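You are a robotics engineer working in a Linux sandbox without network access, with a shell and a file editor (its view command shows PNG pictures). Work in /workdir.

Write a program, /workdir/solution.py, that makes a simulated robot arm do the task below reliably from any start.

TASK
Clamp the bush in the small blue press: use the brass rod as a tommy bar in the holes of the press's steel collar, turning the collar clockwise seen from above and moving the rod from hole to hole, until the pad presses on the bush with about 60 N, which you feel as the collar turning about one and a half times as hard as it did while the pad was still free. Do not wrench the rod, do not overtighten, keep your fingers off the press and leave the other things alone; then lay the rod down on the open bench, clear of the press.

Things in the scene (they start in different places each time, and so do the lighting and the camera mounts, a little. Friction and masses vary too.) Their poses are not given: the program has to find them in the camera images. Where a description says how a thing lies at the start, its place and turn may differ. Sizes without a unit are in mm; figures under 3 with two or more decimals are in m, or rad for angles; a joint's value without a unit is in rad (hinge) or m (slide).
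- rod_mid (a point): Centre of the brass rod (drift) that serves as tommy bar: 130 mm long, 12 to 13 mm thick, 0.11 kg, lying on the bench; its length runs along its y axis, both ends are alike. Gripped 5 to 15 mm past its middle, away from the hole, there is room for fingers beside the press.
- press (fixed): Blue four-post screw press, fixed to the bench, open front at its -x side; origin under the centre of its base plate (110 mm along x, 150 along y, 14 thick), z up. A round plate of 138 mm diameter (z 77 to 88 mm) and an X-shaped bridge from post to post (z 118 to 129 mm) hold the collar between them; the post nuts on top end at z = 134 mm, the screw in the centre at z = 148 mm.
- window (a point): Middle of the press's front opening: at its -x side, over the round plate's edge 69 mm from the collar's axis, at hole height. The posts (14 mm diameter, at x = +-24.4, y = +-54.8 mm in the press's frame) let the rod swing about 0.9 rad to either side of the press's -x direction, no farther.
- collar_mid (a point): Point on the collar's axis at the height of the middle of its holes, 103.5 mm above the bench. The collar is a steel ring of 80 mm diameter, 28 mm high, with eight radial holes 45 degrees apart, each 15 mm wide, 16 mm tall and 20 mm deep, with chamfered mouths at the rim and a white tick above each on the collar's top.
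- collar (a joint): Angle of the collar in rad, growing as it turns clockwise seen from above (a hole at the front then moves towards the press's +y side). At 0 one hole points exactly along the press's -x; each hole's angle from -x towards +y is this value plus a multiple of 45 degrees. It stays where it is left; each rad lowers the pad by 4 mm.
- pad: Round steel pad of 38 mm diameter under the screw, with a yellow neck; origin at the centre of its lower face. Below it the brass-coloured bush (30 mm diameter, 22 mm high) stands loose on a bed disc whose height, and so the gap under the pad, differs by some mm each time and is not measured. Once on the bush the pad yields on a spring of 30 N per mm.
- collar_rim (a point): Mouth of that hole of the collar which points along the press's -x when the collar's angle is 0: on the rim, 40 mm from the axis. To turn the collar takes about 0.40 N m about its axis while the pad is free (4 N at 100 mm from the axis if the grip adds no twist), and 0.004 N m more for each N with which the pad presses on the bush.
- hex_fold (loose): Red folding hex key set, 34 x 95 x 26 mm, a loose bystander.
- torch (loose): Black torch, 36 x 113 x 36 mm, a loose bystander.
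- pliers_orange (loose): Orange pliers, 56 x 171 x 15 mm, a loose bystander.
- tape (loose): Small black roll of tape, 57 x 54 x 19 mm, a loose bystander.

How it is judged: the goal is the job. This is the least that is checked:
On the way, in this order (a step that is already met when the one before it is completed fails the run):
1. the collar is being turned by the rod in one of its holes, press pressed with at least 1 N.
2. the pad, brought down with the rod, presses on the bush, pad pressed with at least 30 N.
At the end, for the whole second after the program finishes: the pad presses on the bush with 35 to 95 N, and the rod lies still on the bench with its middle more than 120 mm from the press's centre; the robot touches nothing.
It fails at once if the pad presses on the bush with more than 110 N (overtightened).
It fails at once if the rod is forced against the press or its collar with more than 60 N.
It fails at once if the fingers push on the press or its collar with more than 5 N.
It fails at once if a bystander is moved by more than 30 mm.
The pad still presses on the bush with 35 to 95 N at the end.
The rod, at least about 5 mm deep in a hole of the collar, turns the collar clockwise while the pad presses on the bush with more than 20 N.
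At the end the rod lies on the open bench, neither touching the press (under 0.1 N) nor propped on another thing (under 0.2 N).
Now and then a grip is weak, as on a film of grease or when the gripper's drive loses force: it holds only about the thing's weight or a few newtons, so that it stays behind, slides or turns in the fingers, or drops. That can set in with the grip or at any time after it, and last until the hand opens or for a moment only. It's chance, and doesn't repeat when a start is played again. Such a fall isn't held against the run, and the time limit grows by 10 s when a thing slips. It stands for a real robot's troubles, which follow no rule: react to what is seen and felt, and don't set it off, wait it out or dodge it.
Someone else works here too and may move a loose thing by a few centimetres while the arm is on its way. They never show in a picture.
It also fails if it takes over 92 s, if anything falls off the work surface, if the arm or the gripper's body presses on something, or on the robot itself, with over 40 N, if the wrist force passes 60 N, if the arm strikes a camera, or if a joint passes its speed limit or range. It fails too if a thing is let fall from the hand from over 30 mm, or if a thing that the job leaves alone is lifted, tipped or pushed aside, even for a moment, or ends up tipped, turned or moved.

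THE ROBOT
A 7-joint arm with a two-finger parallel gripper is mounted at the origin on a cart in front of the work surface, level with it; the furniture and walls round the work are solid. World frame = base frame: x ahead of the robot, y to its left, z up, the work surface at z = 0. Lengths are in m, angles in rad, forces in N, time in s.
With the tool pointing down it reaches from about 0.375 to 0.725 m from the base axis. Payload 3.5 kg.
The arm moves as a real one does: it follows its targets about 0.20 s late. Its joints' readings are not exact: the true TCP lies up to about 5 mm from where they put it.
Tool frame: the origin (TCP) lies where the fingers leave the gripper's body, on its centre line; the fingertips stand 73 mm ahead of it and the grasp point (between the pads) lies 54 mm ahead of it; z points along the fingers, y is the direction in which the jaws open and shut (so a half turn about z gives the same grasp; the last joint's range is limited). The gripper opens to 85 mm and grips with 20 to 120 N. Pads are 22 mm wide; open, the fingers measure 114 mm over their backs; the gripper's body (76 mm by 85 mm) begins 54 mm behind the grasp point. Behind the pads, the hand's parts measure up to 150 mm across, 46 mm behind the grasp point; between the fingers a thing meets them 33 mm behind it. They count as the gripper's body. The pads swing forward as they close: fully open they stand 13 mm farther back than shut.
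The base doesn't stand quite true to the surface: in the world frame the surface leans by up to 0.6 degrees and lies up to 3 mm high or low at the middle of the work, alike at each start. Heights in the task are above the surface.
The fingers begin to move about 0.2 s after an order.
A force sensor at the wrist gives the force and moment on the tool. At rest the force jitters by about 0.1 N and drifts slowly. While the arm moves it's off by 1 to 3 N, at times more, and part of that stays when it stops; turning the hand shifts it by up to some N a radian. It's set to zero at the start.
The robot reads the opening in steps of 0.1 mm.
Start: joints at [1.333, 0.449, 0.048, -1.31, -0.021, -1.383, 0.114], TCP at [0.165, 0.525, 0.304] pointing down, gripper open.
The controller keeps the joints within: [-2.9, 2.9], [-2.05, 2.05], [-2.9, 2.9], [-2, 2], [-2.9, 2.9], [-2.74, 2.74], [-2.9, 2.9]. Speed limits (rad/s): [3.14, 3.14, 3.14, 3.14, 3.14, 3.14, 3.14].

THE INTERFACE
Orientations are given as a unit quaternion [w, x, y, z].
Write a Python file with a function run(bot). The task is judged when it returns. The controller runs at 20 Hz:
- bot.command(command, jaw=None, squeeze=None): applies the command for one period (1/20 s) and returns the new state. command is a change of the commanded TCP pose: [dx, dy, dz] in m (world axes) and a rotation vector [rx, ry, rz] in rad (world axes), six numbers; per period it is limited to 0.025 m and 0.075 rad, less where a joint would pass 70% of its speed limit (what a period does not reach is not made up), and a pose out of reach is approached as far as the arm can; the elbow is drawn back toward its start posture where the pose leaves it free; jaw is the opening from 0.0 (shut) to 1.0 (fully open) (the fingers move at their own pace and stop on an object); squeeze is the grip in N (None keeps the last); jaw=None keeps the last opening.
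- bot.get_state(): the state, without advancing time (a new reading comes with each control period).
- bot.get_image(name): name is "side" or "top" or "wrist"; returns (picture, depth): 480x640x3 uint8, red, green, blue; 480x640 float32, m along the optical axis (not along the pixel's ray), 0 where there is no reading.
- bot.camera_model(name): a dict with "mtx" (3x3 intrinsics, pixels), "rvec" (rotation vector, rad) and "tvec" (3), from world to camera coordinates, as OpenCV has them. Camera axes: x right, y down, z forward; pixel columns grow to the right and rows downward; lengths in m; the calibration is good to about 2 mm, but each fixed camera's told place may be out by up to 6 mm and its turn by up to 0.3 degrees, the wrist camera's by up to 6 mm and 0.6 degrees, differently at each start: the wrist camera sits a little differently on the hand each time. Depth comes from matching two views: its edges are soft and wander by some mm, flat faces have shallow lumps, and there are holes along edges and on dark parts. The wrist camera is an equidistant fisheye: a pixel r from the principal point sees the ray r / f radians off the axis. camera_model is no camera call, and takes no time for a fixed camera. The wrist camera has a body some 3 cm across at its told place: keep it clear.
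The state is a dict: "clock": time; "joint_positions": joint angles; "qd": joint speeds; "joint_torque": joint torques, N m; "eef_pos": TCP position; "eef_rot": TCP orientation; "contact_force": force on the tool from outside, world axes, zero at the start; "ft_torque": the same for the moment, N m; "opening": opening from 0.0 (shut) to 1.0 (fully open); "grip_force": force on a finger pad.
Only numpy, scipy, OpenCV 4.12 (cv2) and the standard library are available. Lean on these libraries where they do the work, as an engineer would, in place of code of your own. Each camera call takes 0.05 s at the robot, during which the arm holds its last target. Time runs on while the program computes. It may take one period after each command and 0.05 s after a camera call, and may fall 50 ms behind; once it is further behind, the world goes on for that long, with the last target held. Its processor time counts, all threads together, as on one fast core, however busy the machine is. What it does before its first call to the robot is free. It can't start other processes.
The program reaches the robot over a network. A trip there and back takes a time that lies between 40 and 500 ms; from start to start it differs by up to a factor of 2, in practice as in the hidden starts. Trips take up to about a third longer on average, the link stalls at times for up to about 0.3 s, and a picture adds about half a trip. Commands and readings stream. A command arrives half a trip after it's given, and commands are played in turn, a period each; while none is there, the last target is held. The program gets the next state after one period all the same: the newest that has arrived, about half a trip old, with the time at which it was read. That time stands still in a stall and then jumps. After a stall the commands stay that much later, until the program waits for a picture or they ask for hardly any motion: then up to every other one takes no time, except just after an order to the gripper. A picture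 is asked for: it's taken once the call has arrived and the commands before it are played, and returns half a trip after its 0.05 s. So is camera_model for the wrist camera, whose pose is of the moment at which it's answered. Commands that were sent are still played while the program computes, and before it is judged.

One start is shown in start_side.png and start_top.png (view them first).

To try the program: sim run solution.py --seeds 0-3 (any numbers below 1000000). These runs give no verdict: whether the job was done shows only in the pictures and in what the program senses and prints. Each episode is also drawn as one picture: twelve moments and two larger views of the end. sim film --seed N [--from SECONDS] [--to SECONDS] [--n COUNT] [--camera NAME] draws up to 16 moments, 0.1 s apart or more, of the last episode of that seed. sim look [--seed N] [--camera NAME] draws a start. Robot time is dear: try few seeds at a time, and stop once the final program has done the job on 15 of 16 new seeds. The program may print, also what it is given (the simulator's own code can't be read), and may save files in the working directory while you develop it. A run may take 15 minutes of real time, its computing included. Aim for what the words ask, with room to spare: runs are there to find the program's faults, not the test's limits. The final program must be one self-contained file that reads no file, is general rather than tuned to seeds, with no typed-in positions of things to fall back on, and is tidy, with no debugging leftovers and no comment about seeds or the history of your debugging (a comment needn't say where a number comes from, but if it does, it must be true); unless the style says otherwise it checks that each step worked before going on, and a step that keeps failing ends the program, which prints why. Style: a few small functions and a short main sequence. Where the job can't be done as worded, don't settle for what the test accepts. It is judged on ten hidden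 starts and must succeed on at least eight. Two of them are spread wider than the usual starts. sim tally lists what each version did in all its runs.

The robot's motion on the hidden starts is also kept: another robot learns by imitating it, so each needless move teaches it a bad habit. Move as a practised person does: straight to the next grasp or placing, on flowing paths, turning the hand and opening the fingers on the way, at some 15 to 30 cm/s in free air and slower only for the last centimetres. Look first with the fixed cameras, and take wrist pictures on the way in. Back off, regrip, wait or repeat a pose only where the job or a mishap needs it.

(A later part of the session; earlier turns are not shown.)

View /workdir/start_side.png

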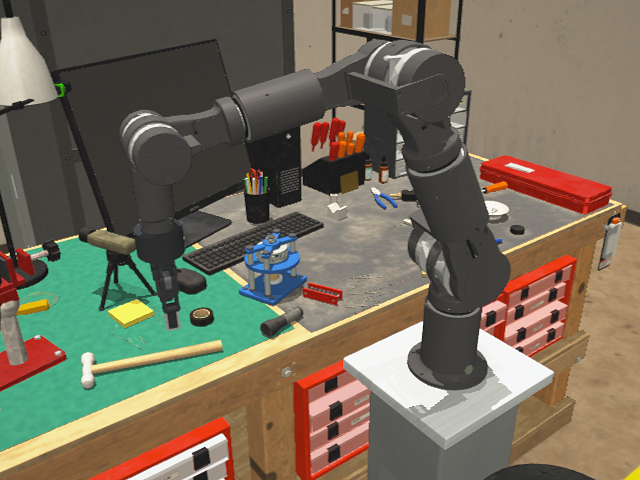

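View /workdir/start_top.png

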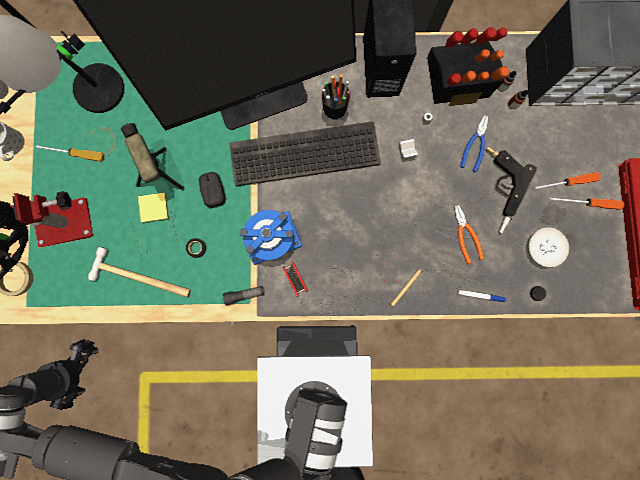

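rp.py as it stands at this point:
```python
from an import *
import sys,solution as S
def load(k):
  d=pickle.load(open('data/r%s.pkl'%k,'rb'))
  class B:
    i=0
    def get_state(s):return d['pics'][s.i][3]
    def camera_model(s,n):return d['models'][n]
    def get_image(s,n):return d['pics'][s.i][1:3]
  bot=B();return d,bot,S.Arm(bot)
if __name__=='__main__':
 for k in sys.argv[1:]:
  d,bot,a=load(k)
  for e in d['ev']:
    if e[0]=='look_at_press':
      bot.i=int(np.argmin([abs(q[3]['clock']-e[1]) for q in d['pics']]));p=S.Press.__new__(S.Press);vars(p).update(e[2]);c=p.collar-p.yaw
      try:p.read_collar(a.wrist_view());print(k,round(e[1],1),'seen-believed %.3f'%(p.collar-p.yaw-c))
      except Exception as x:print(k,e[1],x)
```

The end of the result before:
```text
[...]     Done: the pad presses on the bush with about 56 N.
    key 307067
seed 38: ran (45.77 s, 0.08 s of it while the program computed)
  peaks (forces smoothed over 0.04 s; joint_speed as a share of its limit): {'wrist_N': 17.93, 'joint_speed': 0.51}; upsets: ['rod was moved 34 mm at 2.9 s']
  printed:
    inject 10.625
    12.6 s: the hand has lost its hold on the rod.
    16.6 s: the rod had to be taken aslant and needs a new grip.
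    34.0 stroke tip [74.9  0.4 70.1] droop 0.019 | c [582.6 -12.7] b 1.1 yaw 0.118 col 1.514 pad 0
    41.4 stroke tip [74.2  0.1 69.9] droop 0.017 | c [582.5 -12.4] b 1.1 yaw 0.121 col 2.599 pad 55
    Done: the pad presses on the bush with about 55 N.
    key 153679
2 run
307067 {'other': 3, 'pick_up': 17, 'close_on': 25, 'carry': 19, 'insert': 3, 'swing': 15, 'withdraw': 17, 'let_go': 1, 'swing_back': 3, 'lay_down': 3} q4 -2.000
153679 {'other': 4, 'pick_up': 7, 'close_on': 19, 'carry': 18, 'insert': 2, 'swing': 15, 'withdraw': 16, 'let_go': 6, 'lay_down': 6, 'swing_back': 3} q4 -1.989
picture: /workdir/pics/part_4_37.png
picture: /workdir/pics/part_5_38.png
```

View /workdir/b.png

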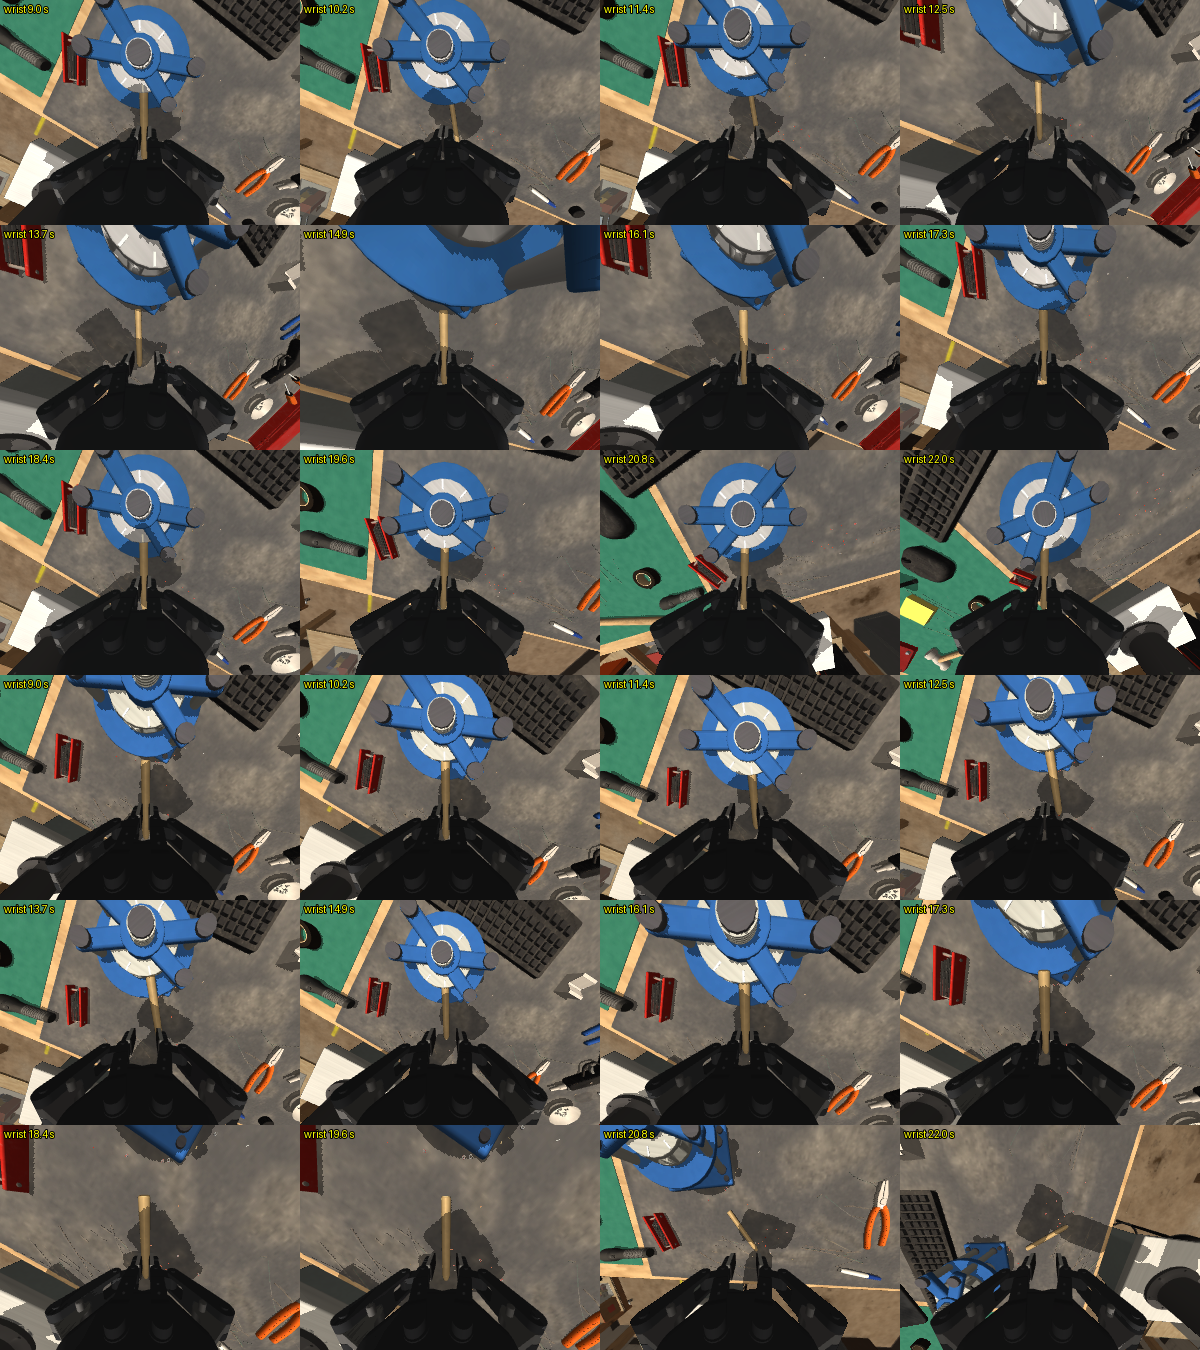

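```bash
cd /workdir; python3 -c "
from rp import *
for k in '307067 153679 285162 408277 247359 025328 067250'.split():
  d,b,a=load(k);L=d['log']
  for i in range(1,len(L)):
    if 'close_on' in L[i-1][0] and 'close_on' not in L[i][0]:
      print(k,L[i][2]['clock'],'goal',L[i-5][1])
      for t,g,s in L[i-4:i+3]+[L[i+12]]:
        M=rot(s).as_matrix()*[1,-1,-1];print('   ',((s['eef_pos']-L[i-5][1][:3])@M*1000).round(1),(s['contact_force']@M).round(1),(s['ft_torque']@M).round(2),round(s['opening'],3),round(s['grip_force']))
"
```

```text
307067 5.4 goal [ 0.4126 -0.1997  0.0746  2.017   0.      0.    ]
    [-0.7  0.5  0.4] [-0.3 -0.4 -0.1] [ 0.01  0.03 -0.01] 0.325 0
    [-0.6  0.4  0.2] [-0.6  0.   0. ] [ 0.01  0.03 -0.03] 0.239 0
    [-0.5  0.4  0.1] [0.3 2.  1.5] [-0.34 -0.03  0.01] 0.152 2
    [-0.4  0.4  0.4] [ 0.3 -1.1 25.2] [-0.26 -0.14 -0.01] 0.106 122
    [-0.4  0.3  0.4] [-0.5  0.1 17.5] [ 0.01 -0.01 -0.05] 0.106 121
    [-0.3  0.1  0.4] [-0.7  0.4 15.3] [ 0.11  0.05 -0.12] 0.106 120
    [-0.3  0.2  0.4] [-0.1 -0.1 17.9] [-0.03 -0.04 -0.07] 0.106 121
    [ 6.8 -0.4 44. ] [ 0.5  0.7 -1. ] [0.03 0.05 0.  ] 0.106 118
307067 14.9083 goal [ 0.3916 -0.0709  0.0745  0.6622  0.     -0.24  ]
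    [-0.2 -0.4  0.7] [ 0.1  0.1 -0.4] [0.16 0.   0.01] 0.325 0
    [-0.2 -0.3  0.5] [ 0.1 -0.1 -0.2] [0.16 0.   0.01] 0.239 0
    [-0.2 -0.3  0.4] [-0.3  0.2  7.5] [0.27 0.03 0.  ] 0.153 22
    [-0.1 -0.5  0.6] [-0.1 -2.3 18.8] [ 0.06  0.05 -0.  ] 0.104 117
    [ 0.1 -0.4  0.8] [-2.  -2.7 10.1] [-0.28  0.38 -0.02] 0.102 116
    [ 0.1 -0.4  0.7] [-1.4 -1.9 13.2] [-0.03  0.28  0.02] 0.102 116
    [ 0.1 -0.5  0.7] [-1.1 -1.  16.7] [0.14 0.25 0.02] 0.102 117
    [-4.5 -5.2 21.9] [-0.4 -0.8 -1.5] [0.22 0.02 0.  ] 0.102 115
153679 6.75 goal [ 0.5112 -0.3777  0.0763  1.8978  0.      0.    ]
    [-0.5  0.3  0.8] [-0.3  0.2  0.2] [ 0.02  0.04 -0.01] 0.297 0
    [-0.5  0.3  0.6] [-0.1 -0.2  0.2] [0.01 0.03 0.  ] 0.21 0
    [-0.5  0.3  0.5] [ 1.1 -0.5 15.8] [-0.32 -0.22  0.06] 0.14 32
    [-0.5  0.3  0.8] [ 0.6 -0.7 18.9] [-0.13 -0.15 -0.01] 0.105 122
    [-0.5  0.3  0.8] [ 0.7 -1.  17.9] [-0.18 -0.17 -0.01] 0.105 121
    [-0.5  0.2  0.8] [ 0.6 -0.9 18.4] [-0.19 -0.16 -0.  ] 0.105 122
    [-0.5  0.2  0.8] [ 0.8 -0.6 16.6] [-0.15 -0.15 -0.  ] 0.105 121
    [ 4.  1. 39.] [-1.2  0.6 -0. ] [0.02 0.14 0.01] 0.105 119
153679 15.9583 goal [ 0.4915 -0.0835  0.1464  0.6573  0.      0.    ]
    [-0.2  0.4  0.4] [ 0.1  0.1 -0.3] [-0. -0. -0.] 0.311 0
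    [-0.2  0.5  0.2] [ 0.2  0.  -0.2] [-0.    0.01 -0.  ] 0.224 0
    [-0.1  0.5  0.1] [-0.3 -0.9 -0.3] [-0.09  0.05  0.02] 0.151 2
    [-0.2  0.6  0.1] [-1.1  0.1  3.1] [-0.01  0.01 -0.  ] 0.115 119
    [-0.3  0.6  0.1] [-1.  -0.   3.1] [-0.02  0.01  0.  ] 0.115 119
    [-0.4  0.8  0.1] [-0.9 -0.   3.1] [-0.06  0.04 -0.  ] 0.115 119
    [-0.7  1.  -0. ] [-1.1 -0.2  3.2] [-0.01 -0.03 -0.03] 0.115 119
    [-19.4   0.6  -5.7] [ 0.3 -0.5  6.5] [ 0.01 -0.3   0.  ] 0.115 119
153679 24.9833 goal [ 0.4364 -0.1157  0.0751 -2.4917  0.      0.    ]
    [-0.9  0.1  0.9] [-0.3  0.   0.1] [0.01 0.03 0.01] 0.311 0
    [-0.9  0.   0.7] [-0.1 -0.   0.3] [ 0.01  0.01 -0.01] 0.239 0
    [-0.9 -0.   0.5] [-1.4 -1.1 16.9] [-0.16  0.28 -0.  ] 0.14 32
    [-1.  -0.1  0.8] [-0.  -0.2 17.2] [ 0.01  0.01 -0.  ] 0.105 121
    [-1.1 -0.1  0.8] [ 0.6  0.1 16.5] [ 0.04 -0.07 -0.11] 0.105 121
    [-1.2 -0.1  0.8] [ 0.4  0.1 15.6] [ 0.02 -0.06 -0.09] 0.105 121
    [-1.1 -0.1  0.8] [ 0.2  0.1 14.1] [ 0.03 -0.06 -0.01] 0.105 121
    [-1.4 -0.8 44.3] [ 0.1 -0.1 -0.7] [ 0.01 -0.    0.01] 0.105 118
285162 5.95 goal [ 0.523  -0.3099  0.076  -0.9449  0.      0.    ]
    [-0.6 -0.3 -0. ] [ 0.2  0.4 -0.1] [-0.01 -0.   -0.01] 0.339 0
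    [-0.8 -0.3 -0.7] [0.7 0.1 0. ] [-0. -0. -0.] 0.253 0
    [-0.9 -0.3 -1.3] [ 0.6  0.3 -0.2] [0.01 0.   0.  ] 0.166 0
    [-0.9 -0.3 -0.9] [ 0.6 -0.8  0.2] [-0.08 -0.    0.01] 0.109 119
    [-1.  -0.2 -0.9] [ 0.2 -0.3  1.6] [-0.06 -0.02  0.  ] 0.109 119
    [-1.  -0.2 -0.9] [ 0.3 -0.2  0.2] [-0.02 -0.   -0.  ] 0.109 119
    [-1.  -0.2 -0.9] [ 0.3 -0.5 -1. ] [-0.01  0.   -0.01] 0.109 119
    [-12.4   2.3  45.4] [ 2.2  0.2 -0.2] [-0.03 -0.07 -0.01] 0.109 119
408277 6.3333 goal [ 0.3684 -0.3917  0.0751 -0.7263  0.      0.    ]
    [-1.3 -0.3 -0.9] [-0.5 -0.3 -0.1] [-0.    0.01  0.01] 0.268 0
    [-1.3 -0.3 -0.9] [-0.5 -0.3 -0.1] [-0.    0.01  0.01] 0.268 0
    [-1.3 -0.3 -0.9] [-0.5 -0.3 -0.1] [-0.    0.01  0.01] 0.268 0
    [-1.5 -0.1 -0.8] [-0.2 -0.  -0.5] [-0.01  0.01  0.02] 0.108 119
    [-1.4 -0.1 -0.7] [-0.   0.1 -0.5] [0.01 0.01 0.01] 0.108 119
    [-1.3 -0.1 -0.5] [-0.4  0.2 -1.1] [-0.    0.02  0.02] 0.108 119
    [-1.2 -0.1 -0.4] [-0.3  0.3 -0.9] [ 0.01 -0.    0.02] 0.108 119
    [-2.  -0.3 11.4] [ 0.4  0.4 -1.7] [-0.    0.03  0.02] 0.108 119
247359 6.025 goal [ 0.4969 -0.3617  0.0752  1.6471  0.      0.    ]
    [-1.   0.4  0.2] [ 0.7  0.1 -0.5] [ 0.01  0.01 -0.  ] 0.297 0
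    [-0.9  0.5 -0.1] [ 0.3 -0.1 -0.6] [ 0.01  0.   -0.  ] 0.224 0
    [-0.9  0.5 -0.1] [0.8 0.1 4.5] [-0.01 -0.13 -0.  ] 0.13 61
    [-0.8  0.4  0. ] [ 0.3  0.4 11.6] [ 0.04  0.03 -0.05] 0.109 120
    [-0.9  0.4  0. ] [ 1.  -0.  10.1] [-0.04 -0.08 -0.04] 0.109 120
    [-0.9  0.4  0. ] [ 0.6 -0.2 10.2] [-0.04 -0.08 -0.03] 0.109 120
    [-0.9  0.4  0. ] [ 0.5  0.1 10.5] [-0.03 -0.07 -0.03] 0.109 120
    [ 0.7  3.3 26.4] [-1.1  0.1 -1.7] [ 0.1   0.14 -0.01] 0.109 118
247359 16.65 goal [ 0.4391 -0.1652  0.0748  0.136   0.      0.12  ]
    [-0.6  0.2  0.3] [-0.6  0.  -0.3] [-0.1   0.01 -0.01] 0.311 0
    [-0.6  0.2  0.1] [-0.3 -0.1 -0.3] [-0.08  0.01  0.  ] 0.224 0
    [-0.6  0.2  0.2] [ 0.4  2.1 13.9] [ 0.21 -0.11 -0.  ] 0.141 38
    [-0.6  0.2  0.4] [ 0.8  2.9 25.2] [ 0.31 -0.17 -0.01] 0.106 121
    [-0.5  0.3  0.4] [ 0.6  2.4 24.5] [ 0.26 -0.14 -0.01] 0.106 120
    [-0.5  0.3  0.4] [ 0.7  2.4 24.7] [ 0.27 -0.15 -0.  ] 0.106 120
    [-0.5  0.3  0.4] [ 0.2  2.1 23. ] [ 0.21 -0.11 -0.02] 0.106 120
    [-3.6 20.  51.2] [ 0.1  0.6 -1.1] [-0.13 -0.01 -0.01] 0.106 117
025328 5.825 goal [ 0.4185 -0.2653  0.0753 -0.0776  0.      0.    ]
    [-1.2  0.1  0.1] [0.2 0.3 0.5] [-0.    0.01 -0.01] 0.311 0
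    [-1.4  0.2 -0.5] [ 0.3 -0.  -0.1] [-0.01 -0.   -0.  ] 0.224 0
    [-1.6  0.3 -0.9] [-0.4  0.9  1. ] [-0.35  0.03 -0.01] 0.152 2
    [-1.5  0.3 -0.5] [0.1 0.7 5.5] [ 0.07 -0.01  0.02] 0.106 121
    [-1.6  0.3 -0.5] [-0.3  0.4  3.8] [-0.01  0.04  0.03] 0.106 120
    [-1.6  0.3 -0.5] [-0.2  0.3  2.8] [-0.05  0.05  0.01] 0.106 120
    [-1.6  0.3 -0.4] [-0.3  0.2  1.7] [-0.05  0.06  0.01] 0.106 120
    [-3.2  0.2 18.3] [-0.5  0.4 -3.6] [-0.01  0.02  0.01] 0.106 120
067250 6.125 goal [ 0.4085 -0.3427  0.0753  1.224   0.      0.    ]
    [-0.6  0.6  0.9] [-0.2  0.  -0.1] [ 0.    0.02 -0.01] 0.325 0
    [-0.6  0.7  0.5] [ 0.1 -0.2 -0.1] [0.01 0.   0.01] 0.253 0
    [-0.5  0.8  0. ] [-0.5 -2.1  2.4] [ 0.41  0.08 -0.05] 0.152 3
    [-0.5  0.8  0.4] [ 0.2  0.4 15. ] [-0.05  0.03 -0.06] 0.106 122
    [-0.4  0.7  0.4] [-0.3  0.6 12.9] [ 0.03  0.05 -0.08] 0.106 121
    [-0.5  0.7  0.4] [ 0.3  0.2 12.8] [ 0.01 -0.06 -0.05] 0.106 121
    [-0.5  0.7  0.4] [ 0.1  0.3 12.4] [-0.01 -0.01 -0.04] 0.106 121
    [13.5  7.7 48.2] [-1.8  0.1 -2.8] [-0.02  0.1   0.  ] 0.106 119
067250 20.9833 goal [0.4071 0.0055 0.0737 2.4298 0.     0.    ]
    [-0.1  0.4  0.2] [-0.2 -0.2 -0.4] [-0.    0.02 -0.01] 0.325 0
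    [-0.2  0.4  0.1] [ 0.1 -0.6 -0.2] [-0.02  0.02 -0.  ] 0.239 0
    [-0.2  0.3 -0. ] [-0.4 -1.5  0.3] [ 0.34  0.1  -0.02] 0.152 2
    [-0.1  0.3  0.2] [ 0.6 -1.4 25.9] [-0.24 -0.16 -0.07] 0.108 121
    [-0.   0.2  0.3] [-0.6  0.  17.5] [ 0.06  0.03 -0.15] 0.108 120
    [-0.1  0.2  0.3] [-0.2 -0.1 17.1] [-0.02 -0.03 -0.06] 0.108 119
    [-0.1  0.3  0.3] [ 0.1 -0.8 18.5] [-0.1  -0.06 -0.03] 0.108 120
    [ 3.2  8.7 44.9] [-0.   0.5 -1. ] [ 0.    0.03 -0.01] 0.108 118
```

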